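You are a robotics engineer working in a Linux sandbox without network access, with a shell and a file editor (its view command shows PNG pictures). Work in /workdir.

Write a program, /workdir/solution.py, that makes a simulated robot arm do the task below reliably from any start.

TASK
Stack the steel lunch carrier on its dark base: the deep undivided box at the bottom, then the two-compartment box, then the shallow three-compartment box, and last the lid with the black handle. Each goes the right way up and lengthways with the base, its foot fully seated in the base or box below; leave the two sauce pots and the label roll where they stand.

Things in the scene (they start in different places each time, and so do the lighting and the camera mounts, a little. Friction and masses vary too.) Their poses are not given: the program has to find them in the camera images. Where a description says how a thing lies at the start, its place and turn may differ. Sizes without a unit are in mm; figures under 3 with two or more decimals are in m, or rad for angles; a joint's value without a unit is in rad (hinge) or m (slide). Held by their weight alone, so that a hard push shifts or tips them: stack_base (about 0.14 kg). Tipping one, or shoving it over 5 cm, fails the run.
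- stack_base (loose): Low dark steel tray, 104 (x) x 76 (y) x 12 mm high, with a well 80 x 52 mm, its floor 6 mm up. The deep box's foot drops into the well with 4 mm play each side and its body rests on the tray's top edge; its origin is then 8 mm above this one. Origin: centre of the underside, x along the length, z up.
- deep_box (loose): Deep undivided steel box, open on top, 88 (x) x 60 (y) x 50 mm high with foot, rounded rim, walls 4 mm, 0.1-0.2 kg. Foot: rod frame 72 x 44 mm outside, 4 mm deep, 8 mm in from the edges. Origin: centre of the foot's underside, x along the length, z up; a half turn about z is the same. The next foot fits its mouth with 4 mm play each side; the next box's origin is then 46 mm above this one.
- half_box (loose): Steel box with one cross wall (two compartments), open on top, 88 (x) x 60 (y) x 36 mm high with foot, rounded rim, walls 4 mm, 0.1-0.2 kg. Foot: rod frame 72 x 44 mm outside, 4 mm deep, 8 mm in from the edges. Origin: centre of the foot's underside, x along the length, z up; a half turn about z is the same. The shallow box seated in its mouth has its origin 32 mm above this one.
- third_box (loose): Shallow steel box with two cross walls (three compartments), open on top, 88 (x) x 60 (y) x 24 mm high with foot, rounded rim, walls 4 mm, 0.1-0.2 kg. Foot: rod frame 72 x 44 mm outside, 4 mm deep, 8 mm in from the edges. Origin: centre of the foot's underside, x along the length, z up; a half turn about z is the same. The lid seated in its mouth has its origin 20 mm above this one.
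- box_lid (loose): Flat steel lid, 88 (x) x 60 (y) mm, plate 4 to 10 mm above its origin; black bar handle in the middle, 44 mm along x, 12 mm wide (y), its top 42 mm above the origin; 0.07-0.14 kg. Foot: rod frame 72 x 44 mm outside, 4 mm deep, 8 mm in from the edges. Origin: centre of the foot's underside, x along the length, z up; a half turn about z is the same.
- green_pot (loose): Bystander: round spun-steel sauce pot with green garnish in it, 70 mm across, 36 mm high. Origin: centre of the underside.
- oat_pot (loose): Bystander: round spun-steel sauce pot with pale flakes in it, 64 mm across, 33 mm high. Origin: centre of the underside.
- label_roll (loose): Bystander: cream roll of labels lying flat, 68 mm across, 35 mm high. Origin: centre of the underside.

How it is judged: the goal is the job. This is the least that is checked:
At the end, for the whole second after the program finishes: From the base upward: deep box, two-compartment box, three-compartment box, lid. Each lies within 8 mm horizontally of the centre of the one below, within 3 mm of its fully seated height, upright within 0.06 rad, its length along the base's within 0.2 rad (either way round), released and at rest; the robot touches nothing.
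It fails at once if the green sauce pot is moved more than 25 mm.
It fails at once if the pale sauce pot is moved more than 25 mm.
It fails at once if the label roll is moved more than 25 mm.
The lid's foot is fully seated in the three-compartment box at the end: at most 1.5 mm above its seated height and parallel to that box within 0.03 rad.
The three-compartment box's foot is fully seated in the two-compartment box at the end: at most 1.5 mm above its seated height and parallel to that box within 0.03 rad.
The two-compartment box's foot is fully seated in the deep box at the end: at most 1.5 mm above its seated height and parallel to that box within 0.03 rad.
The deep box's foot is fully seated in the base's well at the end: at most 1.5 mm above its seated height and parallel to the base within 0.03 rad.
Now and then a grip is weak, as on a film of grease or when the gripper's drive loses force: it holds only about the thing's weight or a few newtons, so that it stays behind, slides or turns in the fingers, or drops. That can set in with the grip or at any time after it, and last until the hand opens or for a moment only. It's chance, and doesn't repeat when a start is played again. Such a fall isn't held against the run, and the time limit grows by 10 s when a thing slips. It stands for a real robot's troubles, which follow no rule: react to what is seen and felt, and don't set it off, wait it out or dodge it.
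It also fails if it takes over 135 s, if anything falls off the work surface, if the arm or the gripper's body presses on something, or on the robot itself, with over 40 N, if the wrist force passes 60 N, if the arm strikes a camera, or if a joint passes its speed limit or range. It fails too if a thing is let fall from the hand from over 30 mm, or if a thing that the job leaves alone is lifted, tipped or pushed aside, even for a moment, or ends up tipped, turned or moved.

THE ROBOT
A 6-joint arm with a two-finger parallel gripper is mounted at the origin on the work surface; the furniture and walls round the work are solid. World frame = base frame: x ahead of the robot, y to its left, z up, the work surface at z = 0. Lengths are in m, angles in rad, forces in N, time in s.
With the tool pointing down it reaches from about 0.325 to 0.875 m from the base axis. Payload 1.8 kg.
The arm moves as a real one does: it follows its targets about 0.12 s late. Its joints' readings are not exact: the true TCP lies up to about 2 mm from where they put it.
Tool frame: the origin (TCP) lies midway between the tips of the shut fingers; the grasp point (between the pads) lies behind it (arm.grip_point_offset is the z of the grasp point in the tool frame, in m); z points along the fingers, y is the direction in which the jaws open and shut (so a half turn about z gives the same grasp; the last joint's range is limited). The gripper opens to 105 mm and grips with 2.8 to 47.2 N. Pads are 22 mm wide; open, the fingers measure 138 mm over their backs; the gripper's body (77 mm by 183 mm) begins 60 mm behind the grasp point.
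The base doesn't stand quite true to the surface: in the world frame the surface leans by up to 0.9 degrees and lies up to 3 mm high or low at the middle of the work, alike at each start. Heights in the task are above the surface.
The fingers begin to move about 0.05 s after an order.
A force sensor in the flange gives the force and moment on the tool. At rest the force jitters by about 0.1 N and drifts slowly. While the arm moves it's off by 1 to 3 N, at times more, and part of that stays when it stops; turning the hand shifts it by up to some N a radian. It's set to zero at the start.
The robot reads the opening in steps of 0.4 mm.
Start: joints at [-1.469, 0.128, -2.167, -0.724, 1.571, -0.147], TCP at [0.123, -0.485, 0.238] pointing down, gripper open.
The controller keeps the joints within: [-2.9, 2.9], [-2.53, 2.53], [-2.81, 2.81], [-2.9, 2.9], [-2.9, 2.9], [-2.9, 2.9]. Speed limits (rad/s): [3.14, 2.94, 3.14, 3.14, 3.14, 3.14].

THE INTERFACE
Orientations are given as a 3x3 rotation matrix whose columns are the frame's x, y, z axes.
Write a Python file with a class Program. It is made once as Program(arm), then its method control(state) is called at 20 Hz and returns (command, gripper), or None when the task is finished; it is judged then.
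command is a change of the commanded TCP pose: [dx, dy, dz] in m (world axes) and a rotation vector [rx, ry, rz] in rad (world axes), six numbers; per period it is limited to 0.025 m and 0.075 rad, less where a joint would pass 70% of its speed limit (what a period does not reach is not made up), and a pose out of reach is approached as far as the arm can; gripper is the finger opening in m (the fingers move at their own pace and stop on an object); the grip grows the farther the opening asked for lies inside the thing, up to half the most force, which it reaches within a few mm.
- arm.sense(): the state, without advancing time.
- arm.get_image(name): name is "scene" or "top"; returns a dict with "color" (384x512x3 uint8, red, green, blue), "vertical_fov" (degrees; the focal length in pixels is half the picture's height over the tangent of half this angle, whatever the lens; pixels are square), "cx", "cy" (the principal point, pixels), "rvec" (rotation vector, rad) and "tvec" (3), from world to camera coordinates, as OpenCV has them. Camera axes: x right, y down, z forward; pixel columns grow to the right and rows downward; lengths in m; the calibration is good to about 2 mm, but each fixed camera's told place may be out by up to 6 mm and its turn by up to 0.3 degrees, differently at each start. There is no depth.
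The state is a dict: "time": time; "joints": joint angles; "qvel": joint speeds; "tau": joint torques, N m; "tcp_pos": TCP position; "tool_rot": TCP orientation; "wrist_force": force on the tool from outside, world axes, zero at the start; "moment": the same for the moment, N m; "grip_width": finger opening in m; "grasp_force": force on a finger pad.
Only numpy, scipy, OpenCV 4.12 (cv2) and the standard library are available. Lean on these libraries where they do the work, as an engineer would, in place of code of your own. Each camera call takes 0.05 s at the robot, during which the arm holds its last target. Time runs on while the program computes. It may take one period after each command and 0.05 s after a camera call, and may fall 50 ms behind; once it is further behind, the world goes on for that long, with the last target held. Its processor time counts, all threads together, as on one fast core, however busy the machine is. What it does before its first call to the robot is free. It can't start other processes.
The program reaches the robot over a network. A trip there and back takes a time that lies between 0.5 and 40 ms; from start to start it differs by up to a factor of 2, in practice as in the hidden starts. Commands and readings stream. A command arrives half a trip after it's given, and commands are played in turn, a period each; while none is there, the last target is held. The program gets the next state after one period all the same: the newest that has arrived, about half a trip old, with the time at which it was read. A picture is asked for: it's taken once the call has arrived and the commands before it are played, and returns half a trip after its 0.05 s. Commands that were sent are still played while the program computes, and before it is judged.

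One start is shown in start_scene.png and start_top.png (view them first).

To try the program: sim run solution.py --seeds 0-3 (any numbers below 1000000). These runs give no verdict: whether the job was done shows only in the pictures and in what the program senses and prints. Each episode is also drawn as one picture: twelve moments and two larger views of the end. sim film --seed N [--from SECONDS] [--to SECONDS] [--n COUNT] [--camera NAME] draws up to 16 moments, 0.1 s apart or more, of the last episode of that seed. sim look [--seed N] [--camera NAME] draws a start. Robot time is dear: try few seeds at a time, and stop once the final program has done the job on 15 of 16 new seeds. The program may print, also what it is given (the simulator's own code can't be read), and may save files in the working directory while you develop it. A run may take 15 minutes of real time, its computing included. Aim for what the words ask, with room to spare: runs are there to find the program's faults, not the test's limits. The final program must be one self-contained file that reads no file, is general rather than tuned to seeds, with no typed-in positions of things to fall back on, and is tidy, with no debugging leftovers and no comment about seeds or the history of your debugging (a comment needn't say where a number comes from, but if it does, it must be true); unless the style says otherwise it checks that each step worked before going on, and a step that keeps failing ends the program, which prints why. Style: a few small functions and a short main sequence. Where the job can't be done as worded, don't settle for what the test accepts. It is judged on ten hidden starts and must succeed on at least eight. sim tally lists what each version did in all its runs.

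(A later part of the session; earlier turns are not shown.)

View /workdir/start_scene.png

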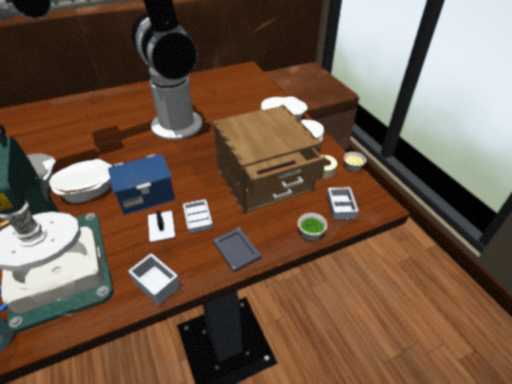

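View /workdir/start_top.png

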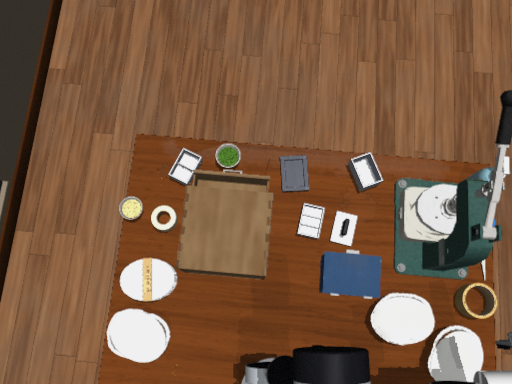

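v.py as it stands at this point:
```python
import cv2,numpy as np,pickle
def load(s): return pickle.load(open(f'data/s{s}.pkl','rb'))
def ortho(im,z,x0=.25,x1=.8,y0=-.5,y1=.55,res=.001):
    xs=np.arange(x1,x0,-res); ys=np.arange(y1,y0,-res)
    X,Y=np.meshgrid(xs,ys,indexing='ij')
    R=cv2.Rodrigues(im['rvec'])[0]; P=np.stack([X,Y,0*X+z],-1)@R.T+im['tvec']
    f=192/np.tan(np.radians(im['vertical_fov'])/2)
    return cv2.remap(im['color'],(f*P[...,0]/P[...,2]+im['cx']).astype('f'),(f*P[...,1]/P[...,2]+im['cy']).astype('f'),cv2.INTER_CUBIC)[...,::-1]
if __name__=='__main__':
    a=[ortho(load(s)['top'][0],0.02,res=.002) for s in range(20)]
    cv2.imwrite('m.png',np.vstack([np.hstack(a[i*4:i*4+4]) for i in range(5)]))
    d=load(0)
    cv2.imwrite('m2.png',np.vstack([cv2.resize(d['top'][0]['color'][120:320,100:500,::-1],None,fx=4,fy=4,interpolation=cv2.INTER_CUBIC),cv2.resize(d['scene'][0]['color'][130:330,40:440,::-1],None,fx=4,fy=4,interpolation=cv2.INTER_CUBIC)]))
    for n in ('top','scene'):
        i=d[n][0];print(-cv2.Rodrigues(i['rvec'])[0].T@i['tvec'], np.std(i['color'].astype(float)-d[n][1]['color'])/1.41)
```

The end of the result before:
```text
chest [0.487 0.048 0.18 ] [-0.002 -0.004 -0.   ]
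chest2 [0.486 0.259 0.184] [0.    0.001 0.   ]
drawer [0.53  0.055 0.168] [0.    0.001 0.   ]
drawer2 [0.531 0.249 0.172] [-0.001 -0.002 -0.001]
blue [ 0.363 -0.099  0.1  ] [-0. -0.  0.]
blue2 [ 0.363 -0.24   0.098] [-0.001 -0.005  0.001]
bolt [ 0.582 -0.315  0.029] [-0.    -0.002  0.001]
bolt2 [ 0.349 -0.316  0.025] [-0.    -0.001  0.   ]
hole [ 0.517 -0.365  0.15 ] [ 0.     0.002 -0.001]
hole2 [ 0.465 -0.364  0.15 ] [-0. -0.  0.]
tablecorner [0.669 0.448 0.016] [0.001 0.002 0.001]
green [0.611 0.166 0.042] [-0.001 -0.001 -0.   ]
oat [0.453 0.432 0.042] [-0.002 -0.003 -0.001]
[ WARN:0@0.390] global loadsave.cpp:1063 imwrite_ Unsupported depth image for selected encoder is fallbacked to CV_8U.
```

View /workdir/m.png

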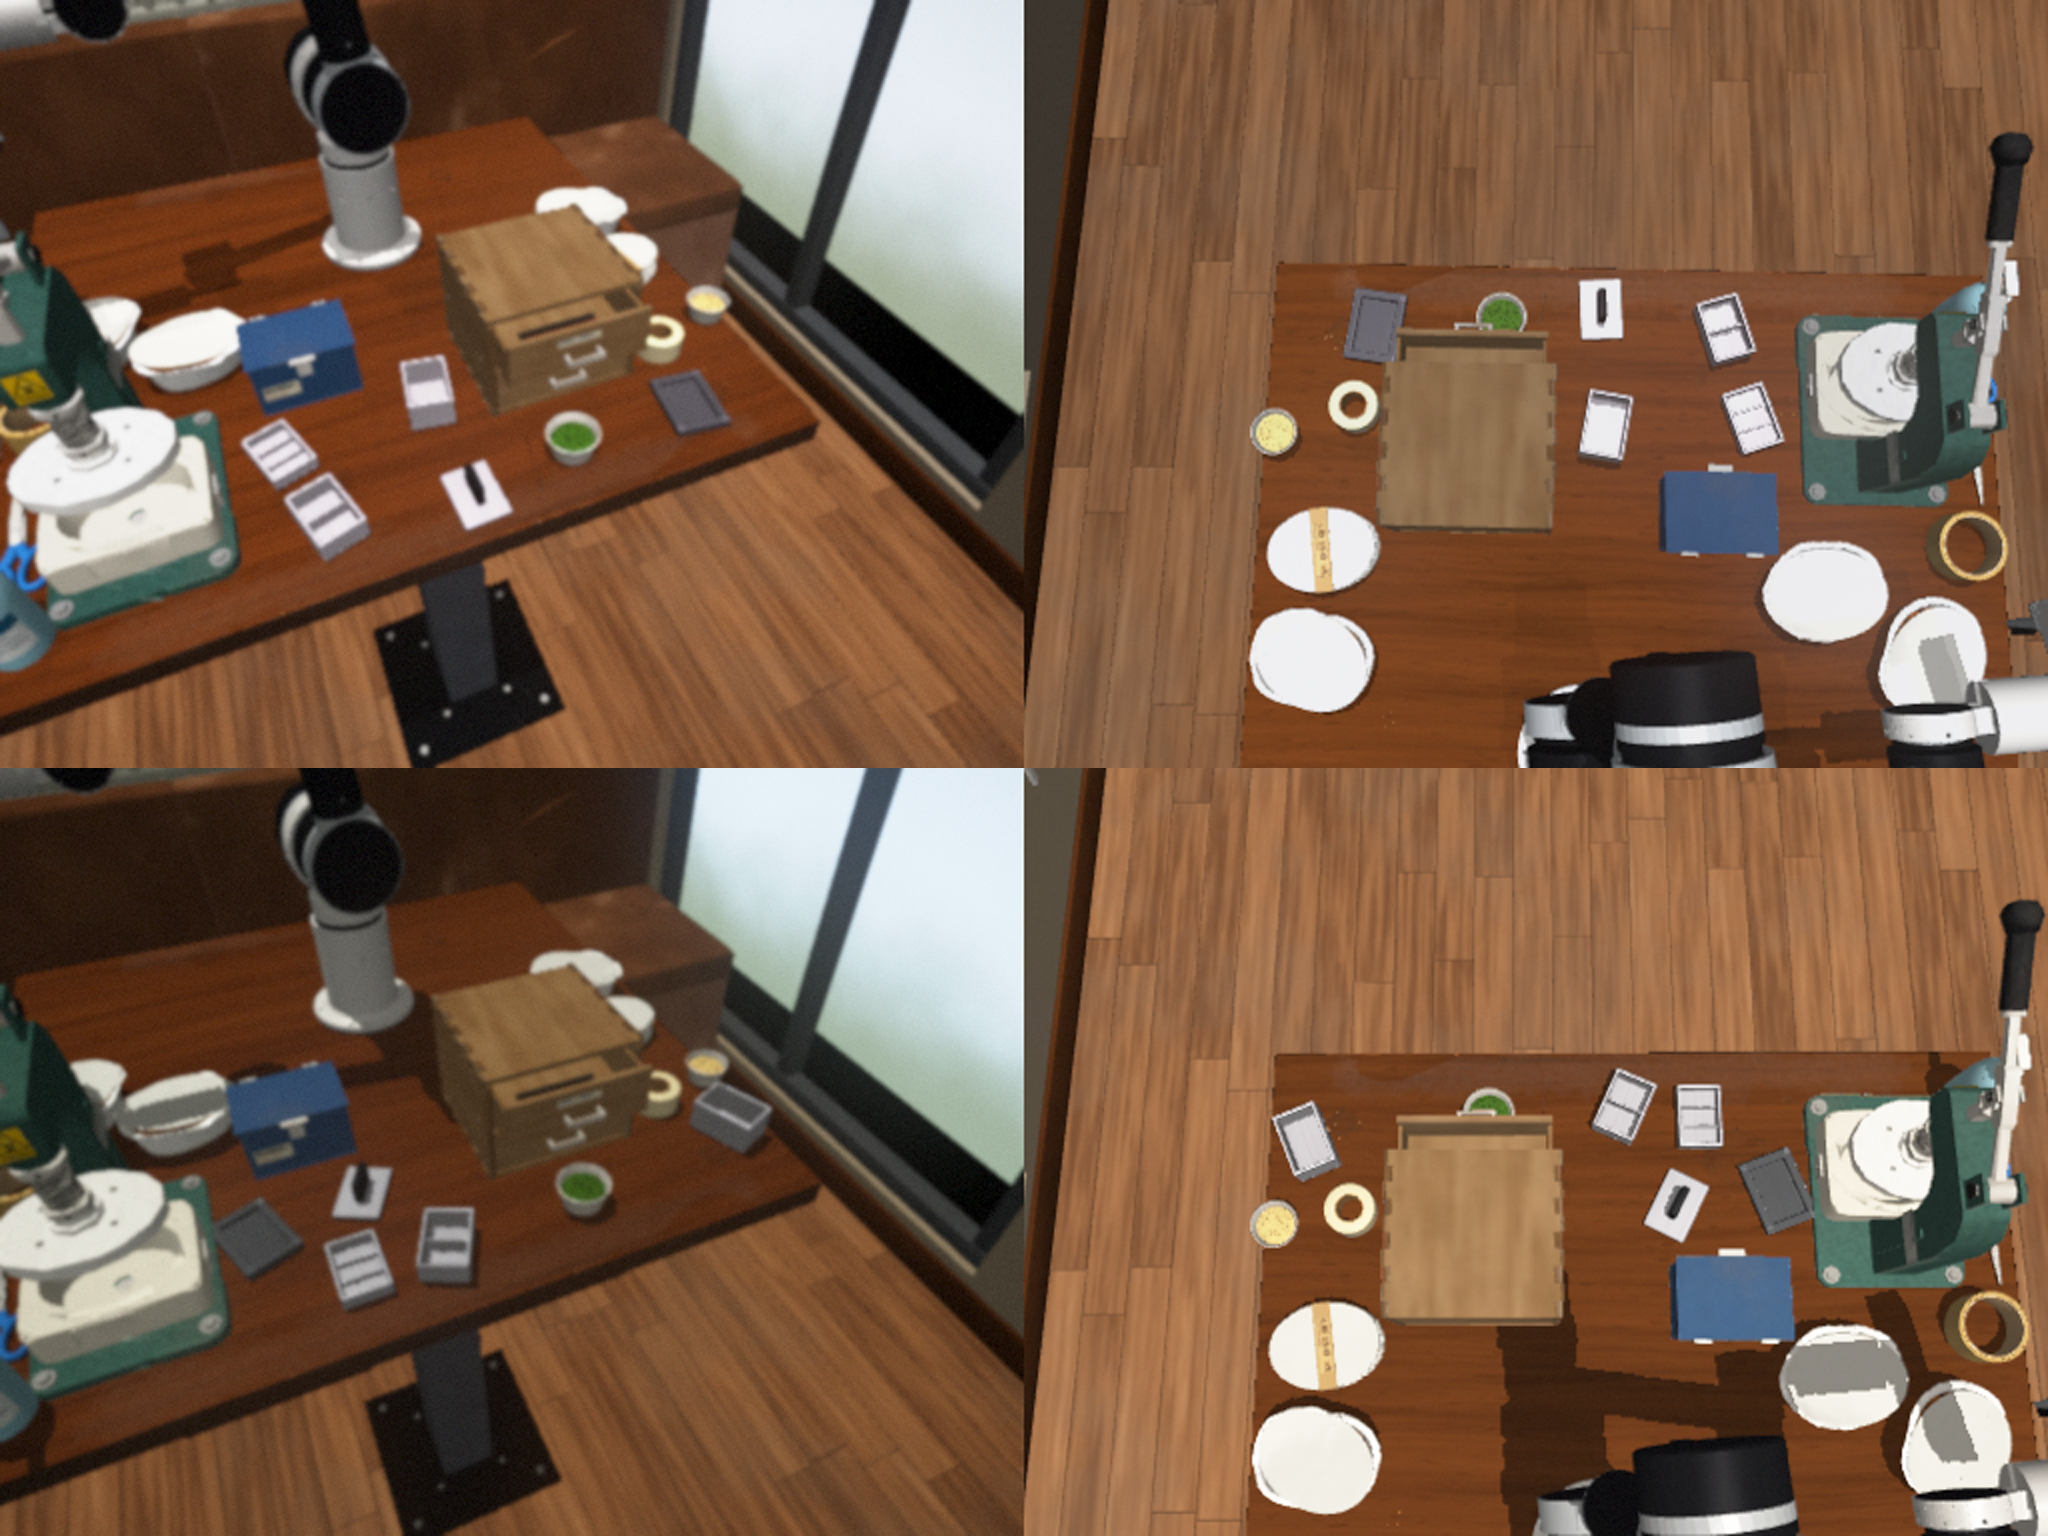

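```bash
cd /workdir; cat > vis.py <<'E'
import cv2
import numpy as np
from scipy.optimize import linear_sum_assignment
from scipy.spatial.transform import Rotation

cv2.setNumThreads(1)
STEEL, FLOOR, BLACK = 0, 1, 2

def block(x0, x1, y0, y1, z0, z1, material=STEEL, layer=1):
    return np.array([[x0, y0, z0], [x1, y1, z1]]) / 1000, material, layer

def tray(a, b, wall, bottom, floor, top, dividers=()):
    return [block(-a, a, -b, b, bottom, floor, FLOOR, 0),
            block(-a, a, -b, wall - b, bottom, top), block(-a, a, b - wall, b, bottom, top),
            block(-a, wall - a, wall - b, b - wall, bottom, top), block(a - wall, a, wall - b, b - wall, bottom, top),
            *[block(x - 1.5, x + 1.5, wall - b, b - wall, floor, top - 5) for x in dividers]]

SHAPES = {
    'base': tray(52, 38, 12, 0, 6, 12),
    'deep': tray(44, 30, 4, 4, 8, 50),
    'half': tray(44, 30, 4, 4, 8, 36, [0]),
    'third': tray(44, 30, 4, 4, 8, 24, [-13.5, 13.5]),
    'lid': [block(-44, 44, -30, 30, 4, 10), block(-22, 22, -6, 6, 10, 42, BLACK, 2)],
}
CORNERS = np.array([[i >> k & 1 for k in range(3)] for i in range(8)])
FACES = [([0, 2, 6, 4], [1, 3, 7, 5]), ([0, 1, 5, 4], [2, 3, 7, 6]), ([0, 1, 3, 2], [4, 5, 7, 6])]
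FINE = 4

def rotation(pose):
    return Rotation.from_euler('ZYX', pose[3:6]).as_matrix()

class View:
    def __init__(self, shots, blur):
        s = shots[0]
        self.rgb = np.mean([x['color'] for x in shots], 0, dtype=np.float32)
        self.R, self.t = cv2.Rodrigues(np.asarray(s['rvec'], float))[0], np.asarray(s['tvec'], float)
        self.eye = -self.R.T @ self.t
        self.f = len(self.rgb) / 2 / np.tan(np.radians(s['vertical_fov']) / 2)
        self.c = np.array([s['cx'], s['cy']])
        self.blur = blur
        r, b = self.rgb[..., 0], self.rgb[..., 2]
        self.features = np.dstack([b - 0.28 * r, 0.7 * (r - b)])

    def project(self, points):
        p = points @ self.R.T + self.t
        return self.f * p[..., :2] / p[..., 2:] + self.c

def paint(view, labels, origin, shape, pose):
    R = rotation(pose)
    eye = (view.eye - pose[:3]) @ R
    boxes = np.array([b[0] for b in shape])
    gaps = np.abs(eye - np.clip(eye, boxes[:, 0], boxes[:, 1]))
    uv = view.project(boxes[:, CORNERS, [0, 1, 2]] @ R.T + pose[:3])
    uv = np.round(((uv - origin + 0.5) * FINE - 0.5) * 16).astype(np.int32)
    for i in np.lexsort((-gaps[:, 0], -gaps[:, 1], [b[2] for b in shape])):
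        for axis in range(3):
            if gaps[i, axis] > 0:
                face = FACES[axis][int(eye[axis] > boxes[i, 1, axis])]
                cv2.fillConvexPoly(labels, uv[i, face], 1 + 3 * shape[i][1] + axis, shift=4)

def coverage(view, origin, size, shape, pose):
    labels = np.zeros((size[1] * FINE, size[0] * FINE), np.uint8)
    paint(view, labels, origin, shape, pose)
    cells = np.arange(size[0] * size[1]).reshape(size[::-1]).repeat(FINE, 0).repeat(FINE, 1)
    cover = np.bincount((cells * 10 + labels).ravel(), minlength=size[0] * size[1] * 10).reshape(size[1], size[0], 10)
    return cv2.GaussianBlur(cover.astype(np.float32) / FINE ** 2, (0, 0), view.blur)

STEPS = np.array([.0007, .0007, .0007, .02, .02, .02])
def fit(view, shape, pose, free=(0, 1, 3), rounds=8, dbg=None):
    pose, free = np.array(pose, float), list(free)
    uv = view.project(np.concatenate([b[0][CORNERS, [0, 1, 2]] for b in shape]) @ rotation(pose).T + pose[:3])
    origin = np.maximum(uv.min(0).astype(int) - 8, 0)
    size = np.minimum(uv.max(0).astype(int) + 9, view.rgb.shape[1::-1]) - origin
    seen = view.features[origin[1]:origin[1] + size[1], origin[0]:origin[0] + size[0]]
    for _ in range(rounds):
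        cover = coverage(view, origin, size, shape, pose)
        near = cv2.dilate((cover[..., 0] < 0.5).astype(np.uint8), np.ones((7, 7))) > 0
        A, y = cover[near].astype(float), seen[near]
        w = np.ones(len(A))
        for _ in range(3):
            colours = np.linalg.solve((A.T * w) @ A + 0.01 * np.eye(10), (A.T * w) @ y)
            error = y - A @ colours
            spread = 0.3 * np.linalg.norm(y[A[:, 0] < .5].mean(0) - colours[0])
            w = 1 / (1 + (error ** 2).sum(1) / spread ** 2)
        J = np.stack([(coverage(view, origin, size, shape, pose + d) - coverage(view, origin, size, shape, pose - d))[near] @ colours / 2
                      for d in np.diag(STEPS)[free]], -1)
        step = np.linalg.lstsq((J * np.sqrt(w)[:, None, None]).reshape(-1, len(free)), (error * np.sqrt(w)[:, None]).ravel(), rcond=None)[0]
        pose[free] += np.clip(1.3*step, -4, 4) * STEPS[free]
        if np.abs(step).max() < 0.1:
            break
    if dbg is not None: dbg.append(np.vstack([seen[...,0],(cover@colours)[...,0],128+(seen-cover@colours)[...,0]]))
    return pose, -np.log(w).mean(), colours

def candidates(view, z=0.02, res=0.004):
    x, y = np.meshgrid(np.arange(0.3, 0.75, res), np.arange(-0.4, 0.52, res), indexing='ij')
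    uv = view.project(np.dstack([x, y, np.full_like(x, z)])).astype(np.float32)
    rgb = cv2.remap(view.rgb, uv, None, cv2.INTER_LINEAR)
    grey = np.clip((0.38 - np.ptp(rgb, axis=2) / (rgb.max(2) + 10)) / 0.14, 0, 1)
    u, v = np.mgrid[-22:23, -22:23] * res
    yaws = np.radians(np.arange(-90, 90, 7.5))
    scores = []
    for a, b in ((.045, .032), (.052, .038)):
      for yaw in yaws:
        d = np.maximum(np.abs(u * np.cos(yaw) + v * np.sin(yaw)) - a, np.abs(v * np.cos(yaw) - u * np.sin(yaw)) - b)
        inside, ring = (d < -0.002) & (d > -0.016), (d > 0.002) & (d < 0.012)
        scores.append(cv2.filter2D(grey, -1, inside / inside.sum() - ring / ring.sum()))
    best, which = np.max(scores, 0), np.argmax(scores, 0)
    peaks = np.argwhere((best == cv2.dilate(best, np.ones((21, 21)))) & (best > 0.5))
    return [(np.array([x[i, j], y[i, j], z]), yaws[which[i, j] % len(yaws)], best[i, j]) for i, j in peaks]
E
cat > t1.py <<'E'
from vis import *
from v import load
import time,sys,pickle
np.set_printoptions(precision=3,suppress=True,linewidth=200)
H=dict(base=.012,deep=.03,half=.022,third=.016,lid=.01)
out={};pics=[]
for s in range(20):
    d=load(s);top=View(d['top'],.45);sc=View(d['scene'],.9)
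    t=time.time();c=candidates(top);print(s,len(c),np.array([k[2] for k in c]),time.time()-t)
    C=np.zeros((len(c),5,2));P={}
    for i,(p,yaw,_) in enumerate(c):
        for j,n in enumerate(SHAPES):
            q=top.eye+(p-top.eye)*(H[n]+.004-top.eye[2])/(p[2]-top.eye[2])
            dbg=[]
            a,C[i,j,0],ca=fit(top,SHAPES[n],[q[0],q[1],.004,yaw,0,0],dbg=dbg)
            b,C[i,j,1],cb=fit(sc,SHAPES[n],a,rounds=12,dbg=dbg)
            P[i,j]=a,b,dbg
    print(time.time()-t)
    for i,j in zip(*linear_sum_assignment(C.sum(2))):
        a,b,dbg=P[i,j];print('  ',list(SHAPES)[j].ljust(5),a[[0,1,3]],(b-a)[[0,1,3]]*1000,C[i,:,0],C[i,:,1])
        out[s,j]=a,b
        if s<4: pics+= [cv2.resize(x,(150,450),interpolation=cv2.INTER_CUBIC) for x in dbg]
pickle.dump(out,open('fits.pkl','wb'))
cv2.imwrite('m.png',np.clip(np.vstack([np.hstack(pics[i*10:i*10+10]) for i in range(4)])*1.3,0,255).astype('u1'))
E
OMP_NUM_THREADS=1 python3 t1.py
```

View /workdir/m.png

```text
0 7 [0.58  0.888 0.999 0.521 0.994 0.907 0.994] 0.12045955657958984
1.7856676578521729
   deep  [ 0.464 -0.22   0.197] [-6.958  0.947  7.721] [0.306 0.041 0.137 0.278 0.655] [0.559 0.17  0.561 0.682 1.188]
   third [ 0.508 -0.084 -0.398] [-9.202  2.588 -1.176] [0.465 0.204 0.141 0.053 0.107] [0.337 0.53  0.338 0.069 0.383]
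   lid   [0.558 0.391 0.106] [-13.069   9.506  21.639] [0.84  0.795 0.622 0.455 0.091] [0.754 1.536 0.825 0.615 0.074]
   half  [ 0.599 -0.013 -0.51 ] [-9.855  3.56   0.617] [0.476 0.187 0.084 0.193 0.343] [0.467 0.334 0.063 0.581 1.106]
   base  [ 0.612 -0.222 -0.49 ] [-7.816  1.647  4.014] [0.088 0.4   0.58  1.012 1.33 ] [0.073 0.252 0.202 0.452 0.945]
1 7 [0.51  0.885 0.973 0.526 0.905 0.964 0.995] 0.10903692245483398
1.7837963104248047
   deep  [ 0.443 -0.232 -0.128] [17.253 -8.635  5.965] [0.397 0.16  0.326 0.498 0.978] [0.596 0.164 0.631 1.967 1.64 ]
   third [ 0.466 -0.111 -0.349] [15.532 -9.456  5.429] [0.46  0.213 0.155 0.056 0.166] [0.362 0.605 0.31  0.051 0.313]
   half  [0.556 0.38  0.058] [ 7.282 -8.257 10.737] [0.495 0.266 0.084 0.231 0.408] [0.267 0.486 0.071 0.4   1.277]
   base  [ 0.569 -0.022  0.444] [12.248 -8.989  6.31 ] [0.057 0.338 0.582 0.959 1.365] [0.067 2.143 0.737 0.276 0.814]
   lid   [ 0.602 -0.177 -0.284] [13.493 -8.567  5.006] [0.797 0.729 0.565 0.438 0.078] [0.871 1.217 0.894 0.599 0.084]
2 7 [0.552 1.    0.927 0.515 0.827 0.997 0.97 ] 0.11403441429138184
1.6284008026123047
   base  [ 0.434 -0.044 -0.411] [0.674 1.68  3.158] [0.052 0.864 0.956 1.092 1.125] [0.04  0.506 0.366 0.341 0.665]
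   half  [ 0.48  -0.222 -0.563] [3.486 2.896 1.565] [0.545 0.264 0.155 0.243 0.369] [0.39  0.489 0.099 0.426 1.283]
   deep  [ 0.563 -0.165 -0.484] [0.422 2.413 2.146] [0.525 0.252 0.336 0.456 0.592] [0.503 0.128 0.497 1.013 1.661]
   lid   [ 0.573 -0.031 -0.255] [-1.918  2.011  0.311] [0.764 0.569 0.461 0.373 0.156] [0.708 0.974 0.774 0.504 0.142]
   third [0.572 0.383 0.059] [-8.631  0.723 19.306] [0.594 0.374 0.29  0.172 0.336] [0.277 0.849 0.335 0.096 0.752]
3 7 [0.563 0.995 0.962 0.916 0.515 0.841 0.96 ] 0.10988187789916992
1.7786262035369873
   lid   [ 0.474 -0.122 -0.401] [8.144 3.253 8.787] [0.6   0.449 0.353 0.257 0.039] [0.793 1.16  0.878 0.574 0.053]
   base  [ 0.48  -0.252  0.083] [ 7.281  4.55  -0.413] [0.055 0.278 0.606 0.969 1.579] [0.066 0.747 0.664 0.516 0.941]
   half  [0.518 0.356 0.22 ] [ 3.091  0.868 -5.837] [0.441 0.212 0.069 0.183 0.33 ] [0.424 0.586 0.143 0.521 0.902]
   deep  [ 0.577 -0.074 -0.554] [4.235 3.182 5.11 ] [0.377 0.057 0.142 0.232 0.356] [0.485 0.038 0.416 0.875 0.949]
   third [ 0.606 -0.195  0.567] [3.982 4.16  7.001] [0.521 0.419 0.228 0.065 0.165] [0.438 0.742 0.427 0.067 0.45 ]
4 6 [0.589 0.975 0.986 0.989 0.837 0.98 ] 0.11973857879638672
1.4647221565246582
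   half  [ 0.43  -0.243  0.044] [ 6.726 -6.762  7.662] [0.459 0.249 0.077 0.136 0.328] [0.715 0.588 0.253 0.566 1.675]
   base  [ 0.448 -0.098 -0.425] [ 3.672 -5.355  9.893] [0.043 0.539 0.826 1.078 1.336] [0.039 0.394 0.261 0.337 0.681]
   lid   [0.566 0.391 0.113] [-3.076  3.527 15.658] [0.768 0.821 0.622 0.453 0.065] [0.703 1.477 1.115 0.538 0.044]
   deep  [ 0.559 -0.229 -0.41 ] [ 5.766 -5.681 18.302] [0.361 0.064 0.196 0.33  0.452] [0.528 0.124 0.557 1.141 0.866]
   third [ 0.608 -0.031  0.052] [ 2.143 -2.471 19.036] [0.587 0.376 0.278 0.112 0.172] [0.407 0.509 0.305 0.052 0.291]
5 6 [0.556 0.942 0.933 0.976 0.985 0.935] 0.11194109916687012
1.4476890563964844
   deep  [ 0.436 -0.064 -0.656] [ 7.909 -3.771 12.703] [0.369 0.101 0.168 0.228 0.309] [0.748 0.09  0.538 1.356 0.986]
   lid   [ 0.451 -0.243 -0.526] [10.591 -5.082  7.854] [0.741 0.652 0.518 0.4   0.063] [0.943 2.476 1.146 0.746 0.068]
   base  [ 0.528  0.391 -0.216] [ 0.034  0.547 -2.112] [0.061 0.232 0.483 0.963 1.404] [0.105 0.913 0.296 0.252 0.624]
   third [ 0.537 -0.145  0.298] [ 7.116 -3.231 16.844] [0.482 0.348 0.199 0.061 0.166] [0.408 0.587 0.381 0.058 0.343]
   half  [ 0.591 -0.027 -0.236] [ 5.375 -2.348 11.028] [0.478 0.271 0.134 0.247 0.342] [0.513 0.46  0.126 0.535 0.904]
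6 8 [0.531 0.912 0.945 0.605 0.518 0.978 0.87  0.997] 0.1014547348022461
1.8217835426330566
   deep  [ 0.431 -0.028 -0.161] [4.539 0.902 6.093] [0.374 0.061 0.143 0.2   0.272] [0.533 0.041 0.369 0.505 0.704]
   third [ 0.45  -0.233  0.336] [ 5.224  1.447 10.075] [0.45  0.315 0.164 0.054 0.156] [0.456 0.633 0.376 0.066 0.269]
   base  [ 0.574  0.302 -0.117] [-0.415  3.038  2.852] [0.156 0.292 0.518 0.838 1.308] [0.046 0.447 0.167 0.261 0.658]
   half  [ 0.576 -0.196  0.297] [2.813 1.753 5.95 ] [0.392 0.227 0.076 0.237 0.43 ] [0.392 0.432 0.045 0.336 1.042]
   lid   [ 0.606 -0.021  0.048] [1.847 0.913 3.753] [0.708 0.575 0.449 0.338 0.067] [0.688 0.945 0.704 0.425 0.06 ]
7 7 [0.567 0.869 0.977 0.503 0.985 0.99  0.895] 0.10334181785583496
1.720564603805542
   deep  [ 0.454 -0.168  0.379] [ -0.411   1.385 -17.005] [0.353 0.051 0.156 0.282 0.55 ] [0.621 0.218 0.721 0.91  1.063]
   lid   [ 0.477 -0.035  0.725] [-0.609  2.009  0.117] [0.621 0.523 0.401 0.302 0.044] [0.727 1.313 1.053 0.55  0.046]
   third [ 0.561  0.329 -0.031] [-4.644  2.323 -1.12 ] [0.56  0.365 0.232 0.068 0.18 ] [0.291 0.799 0.479 0.085 0.485]
   base  [ 0.592 -0.106 -0.273] [-3.167  1.554  0.715] [0.066 0.423 0.731 1.091 1.447] [0.055 0.428 0.358 0.54  0.999]
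   half  [ 0.589 -0.236 -0.387] [-2.005  1.801  1.053] [0.458 0.278 0.091 0.288 0.433] [0.379 0.432 0.075 0.518 1.282]
8 6 [0.552 0.96  0.98  0.989 0.89  0.839] 0.10828995704650879
1.4414916038513184
   third [ 0.438 -0.198 -0.209] [10.281  2.565  0.831] [0.583 0.351 0.209 0.072 0.148] [0.517 0.77  0.704 0.355 0.377]
   lid   [ 0.466 -0.043  0.136] [13.241  0.008 -1.651] [0.657 0.537 0.417 0.301 0.042] [0.883 1.124 0.857 0.586 0.09 ]
   base  [0.569 0.361 0.287] [ 6.339 -0.102  9.97 ] [0.046 0.34  0.62  1.075 1.621] [0.056 0.731 0.216 0.22  0.586]
   half  [ 0.587 -0.227 -0.427] [10.529  2.347  3.736] [0.468 0.242 0.083 0.253 0.433] [0.34  0.427 0.056 0.404 1.056]
   deep  [ 0.598 -0.088 -0.408] [9.422 1.593 4.321] [0.432 0.092 0.207 0.305 0.404] [0.513 0.052 0.395 0.781 0.804]
9 7 [0.568 0.922 0.867 0.501 0.98  0.995 0.994] 0.11095571517944336
1.8596105575561523
   half  [ 0.467 -0.221 -0.348] [-3.319  0.271  9.71 ] [0.464 0.192 0.083 0.255 0.373] [0.299 0.498 0.056 0.374 0.945]
   deep  [ 0.495 -0.099  0.575] [-5.776 -0.025  7.793] [0.369 0.103 0.236 0.384 0.663] [0.495 0.04  0.409 1.183 0.731]
   lid   [0.595 0.376 0.231] [-13.627   4.708   8.715] [0.739 0.725 0.553 0.4   0.073] [0.7   1.373 0.935 0.537 0.058]
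   base  [ 0.603 -0.011  0.27 ] [-9.168  1.201 10.807] [0.073 0.343 0.631 1.006 1.425] [0.071 0.264 0.175 0.315 0.74 ]
   third [ 0.604 -0.188  0.269] [-7.086  1.068  4.797] [0.517 0.446 0.27  0.083 0.263] [0.419 0.503 0.304 0.046 0.455]
10 6 [0.528 0.991 0.919 0.841 0.919 0.969] 0.10800623893737793
1.6088180541992188
   lid   [ 0.427 -0.029  0.538] [4.471 2.788 5.05 ] [0.63  0.507 0.406 0.315 0.039] [0.708 1.243 1.002 0.702 0.053]
   base  [ 0.447 -0.164 -0.356] [5.157 1.833 1.211] [0.108 0.468 0.781 1.068 1.484] [0.066 0.62  0.595 0.363 0.878]
   deep  [ 0.574 -0.235  0.32 ] [4.413 1.871 7.284] [0.399 0.104 0.245 0.468 0.802] [0.586 0.046 0.429 0.686 0.859]
   half  [ 0.593 -0.031 -0.162] [ 1.61   2.907 17.026] [0.465 0.234 0.121 0.233 0.335] [0.415 0.303 0.054 0.406 0.543]
   third [0.6   0.392 0.415] [-3.244  7.205 11.003] [0.532 0.306 0.193 0.056 0.134] [0.248 0.722 0.351 0.073 0.368]
11 7 [0.566 0.984 0.879 0.519 0.897 0.946 0.977] 0.10780167579650879
1.8057613372802734
   base  [ 0.439 -0.04  -0.476] [ 5.111 -3.028  5.335] [0.061 0.731 1.01  1.247 1.169] [0.039 0.409 0.307 0.401 0.747]
   deep  [ 0.466 -0.19  -0.357] [ 6.713 -3.387  0.1  ] [0.545 0.159 0.244 0.363 0.618] [0.37  0.105 0.443 1.034 1.138]
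   half  [0.584 0.374 0.24 ] [ 0.847 -0.822 12.871] [0.613 0.33  0.202 0.335 0.528] [0.37  0.322 0.104 0.522 1.545]
   third [ 0.597 -0.166  0.482] [ 5.038 -3.252  5.896] [0.653 0.462 0.326 0.162 0.275] [0.409 0.497 0.156 0.041 0.299]
   lid   [ 0.603 -0.042 -0.05 ] [ 5.29  -2.548  5.886] [0.906 0.762 0.605 0.483 0.171] [0.793 0.925 0.732 0.533 0.189]
12 7 [0.997 0.955 0.556 0.518 0.987 0.98  0.88 ] 0.11246228218078613
1.6652870178222656
   third [ 0.427 -0.05  -0.101] [ 8.758 -5.206  7.605] [0.436 0.199 0.137 0.058 0.104] [0.339 0.541 0.376 0.073 0.281]
   half  [ 0.444 -0.215  0.105] [ 9.742 -4.519  8.005] [0.413 0.199 0.077 0.164 0.317] [0.59  2.074 0.171 0.517 1.114]
   lid   [ 0.561  0.402 -0.205] [ 2.716 -5.167 -0.739] [0.81  0.83  0.631 0.442 0.071] [0.841 1.362 1.133 0.766 0.082]
   base  [ 0.59  -0.081 -0.325] [ 5.565 -4.069  9.569] [0.069 0.48  0.742 1.086 1.354] [0.068 0.454 0.433 0.426 0.803]
   deep  [ 0.594 -0.205 -0.261] [ 6.927 -3.522  7.947] [0.343 0.111 0.258 0.403 0.647] [0.523 0.067 0.429 1.014 1.019]
13 7 [0.57  0.978 0.882 0.522 0.968 0.892 1.   ] 0.1127462387084961
1.845158576965332
   third [ 0.474 -0.187 -0.122] [-1.333  0.849  3.08 ] [0.483 0.299 0.179 0.06  0.162] [0.378 0.578 0.361 0.071 0.328]
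   deep  [ 0.489 -0.053 -0.729] [-2.785  0.246  5.003] [0.394 0.059 0.125 0.203 0.304] [0.54  0.042 0.476 1.142 0.709]
   base  [ 0.572  0.392 -0.239] [-7.912  0.736  9.006] [0.046 0.223 0.481 0.941 1.247] [0.064 0.63  0.238 0.247 0.693]
   half  [ 0.609 -0.192  0.419] [-4.169  1.48   2.441] [0.395 0.236 0.066 0.191 0.453] [0.391 0.38  0.043 0.435 1.149]
   lid   [ 0.617 -0.078  0.002] [-4.428  0.069  1.618] [0.809 0.698 0.533 0.403 0.063] [0.719 0.962 0.696 0.448 0.042]
14 7 [0.54  0.97  0.83  0.846 0.516 0.988 0.917] 0.11483359336853027
1.9305760860443115
   lid   [ 0.443 -0.108 -0.466] [ 7.585 -5.48   7.663] [0.642 0.478 0.38  0.302 0.076] [0.944 1.312 1.07  0.717 0.084]
   base  [ 0.464 -0.249  0.371] [ 6.618 -4.825  9.563] [0.215 0.427 0.714 0.96  1.262] [0.23  1.173 0.541 0.47  0.782]
   deep  [0.529 0.402 0.413] [-0.619 -3.376 24.162] [0.358 0.065 0.154 0.29  0.508] [1.11  0.242 0.637 1.631 2.34 ]
   third [ 0.568 -0.143  0.003] [ 4.328 -5.159  9.343] [0.552 0.362 0.235 0.086 0.205] [0.396 0.694 0.412 0.073 0.365]
   half  [ 0.581 -0.038 -0.424] [ 2.859 -4.886 10.79 ] [0.516 0.265 0.135 0.232 0.32 ] [0.5   0.39  0.114 0.509 0.947]
15 8 [0.511 0.578 0.999 0.948 0.963 0.523 0.953 0.95 ] 0.10957932472229004
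2.1816067695617676
   lid   [ 0.425 -0.041  0.751] [ 6.267 -2.705 -5.618] [0.625 0.515 0.398 0.317 0.044] [0.869 1.27  1.016 0.751 0.054]
   half  [ 0.465 -0.137  0.395] [ 5.95  -3.398  1.248] [0.392 0.162 0.082 0.166 0.305] [0.335 0.52  0.056 0.382 0.992]
   third [ 0.542 -0.213  0.44 ] [ 4.591 -3.081  2.154] [0.439 0.359 0.186 0.056 0.191] [0.411 0.569 0.349 0.056 0.272]
   base  [ 0.58  -0.059 -0.451] [ 3.406 -3.606  0.761] [0.069 0.419 0.711 0.997 1.223] [0.057 0.401 0.323 0.423 0.746]
   deep  [ 0.59   0.334 -0.054] [  0.387  -3.209 -12.328] [0.288 0.093 0.197 0.407 0.766] [0.78  0.068 0.488 1.391 1.215]
16 6 [0.583 1.    0.93  0.996 0.909 0.827] 0.11128020286560059
1.5568923950195312
   lid   [ 0.432 -0.052 -0.039] [14.367  7.595  6.754] [0.664 0.506 0.39  0.296 0.059] [0.652 0.908 0.67  0.421 0.044]
   third [ 0.435 -0.176  0.821] [14.532  9.003 21.098] [0.516 0.299 0.152 0.086 0.171] [0.443 0.97  0.568 0.108 0.379]
   base  [ 0.562 -0.071 -0.155] [10.772  8.564  3.006] [0.058 0.456 0.769 1.069 1.574] [0.057 7.175 1.585 0.408 0.875]
   half  [ 0.569 -0.191  0.078] [11.922  9.351 10.155] [0.445 0.24  0.102 0.31  0.552] [0.439 0.414 0.058 0.383 1.707]
   deep  [0.593 0.364 0.588] [7.108 8.302 5.878] [0.458 0.109 0.262 0.385 0.469] [0.739 0.097 0.496 1.405 1.291]
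17 6 [0.972 0.949 0.527 0.986 0.875 1.   ] 0.11263585090637207
1.5372183322906494
   third [ 0.436 -0.062 -0.557] [10.799 -3.623 10.881] [0.408 0.182 0.156 0.057 0.149] [0.324 0.561 0.292 0.038 0.295]
   half  [ 0.449 -0.22   0.121] [13.145 -3.922  6.86 ] [0.449 0.287 0.116 0.23  0.412] [0.458 0.832 0.068 0.335 0.747]
   lid   [ 0.582 -0.193 -0.39 ] [12.007 -3.445 14.159] [0.712 0.667 0.531 0.411 0.058] [0.836 1.295 0.916 0.583 0.06 ]
   deep  [0.583 0.357 0.134] [ 4.337  0.531 11.107] [0.394 0.113 0.281 0.486 0.861] [0.882 0.053 0.499 1.507 1.329]
   base  [ 0.602 -0.066 -0.135] [ 9.37  -2.62   7.726] [0.088 0.463 0.772 1.135 1.591] [0.07  0.443 0.382 0.543 0.911]
18 7 [0.558 0.983 0.987 0.519 0.974 0.896 0.998] 0.10340428352355957
1.6714191436767578
   half  [ 0.433 -0.034  0.393] [ 9.702 -6.135 -1.928] [0.439 0.142 0.049 0.078 0.153] [0.297 0.429 0.053 0.434 1.187]
   lid   [ 0.46  -0.194  0.374] [11.778 -6.026 -9.02 ] [0.699 0.702 0.541 0.405 0.068] [0.743 2.957 1.116 0.631 0.06 ]
   third [ 0.566  0.004 -0.304] [ 6.533 -5.738 -1.293] [0.498 0.244 0.176 0.06  0.112] [0.381 0.545 0.392 0.071 0.328]
   deep  [0.585 0.385 0.214] [ 3.76  -4.182  2.013] [0.322 0.098 0.245 0.463 0.812] [0.903 0.118 0.557 1.479 1.503]
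   base  [ 0.61  -0.192 -0.421] [ 7.216 -5.814  6.137] [0.112 0.414 0.526 0.84  1.329] [0.113 0.183 0.228 0.453 0.958]
19 7 [0.547 0.967 0.981 0.518 0.968 0.898 0.936] 0.11585807800292969
1.910665512084961
   lid   [ 0.466 -0.083  0.341] [-4.06  -9.625 -0.848] [0.67  0.602 0.466 0.352 0.048] [0.999 1.269 0.997 0.677 0.083]
   third [ 0.484 -0.187  0.333] [-4.837 -9.494  5.643] [0.46  0.326 0.168 0.053 0.145] [0.49  0.686 0.445 0.117 0.47 ]
   base  [ 0.563  0.332 -0.437] [-9.665 -6.533  3.614] [0.076 0.251 0.483 0.91  1.345] [0.04  0.443 0.276 0.321 0.752]
   half  [ 0.608 -0.203 -0.103] [-5.73  -9.352  6.72 ] [0.493 0.296 0.136 0.298 0.533] [0.47  0.411 0.077 0.524 0.786]
   deep  [ 0.61  -0.077  0.084] [-6.156 -8.764  3.147] [0.435 0.153 0.271 0.411 0.656] [0.487 0.051 0.445 0.67  0.843]
```

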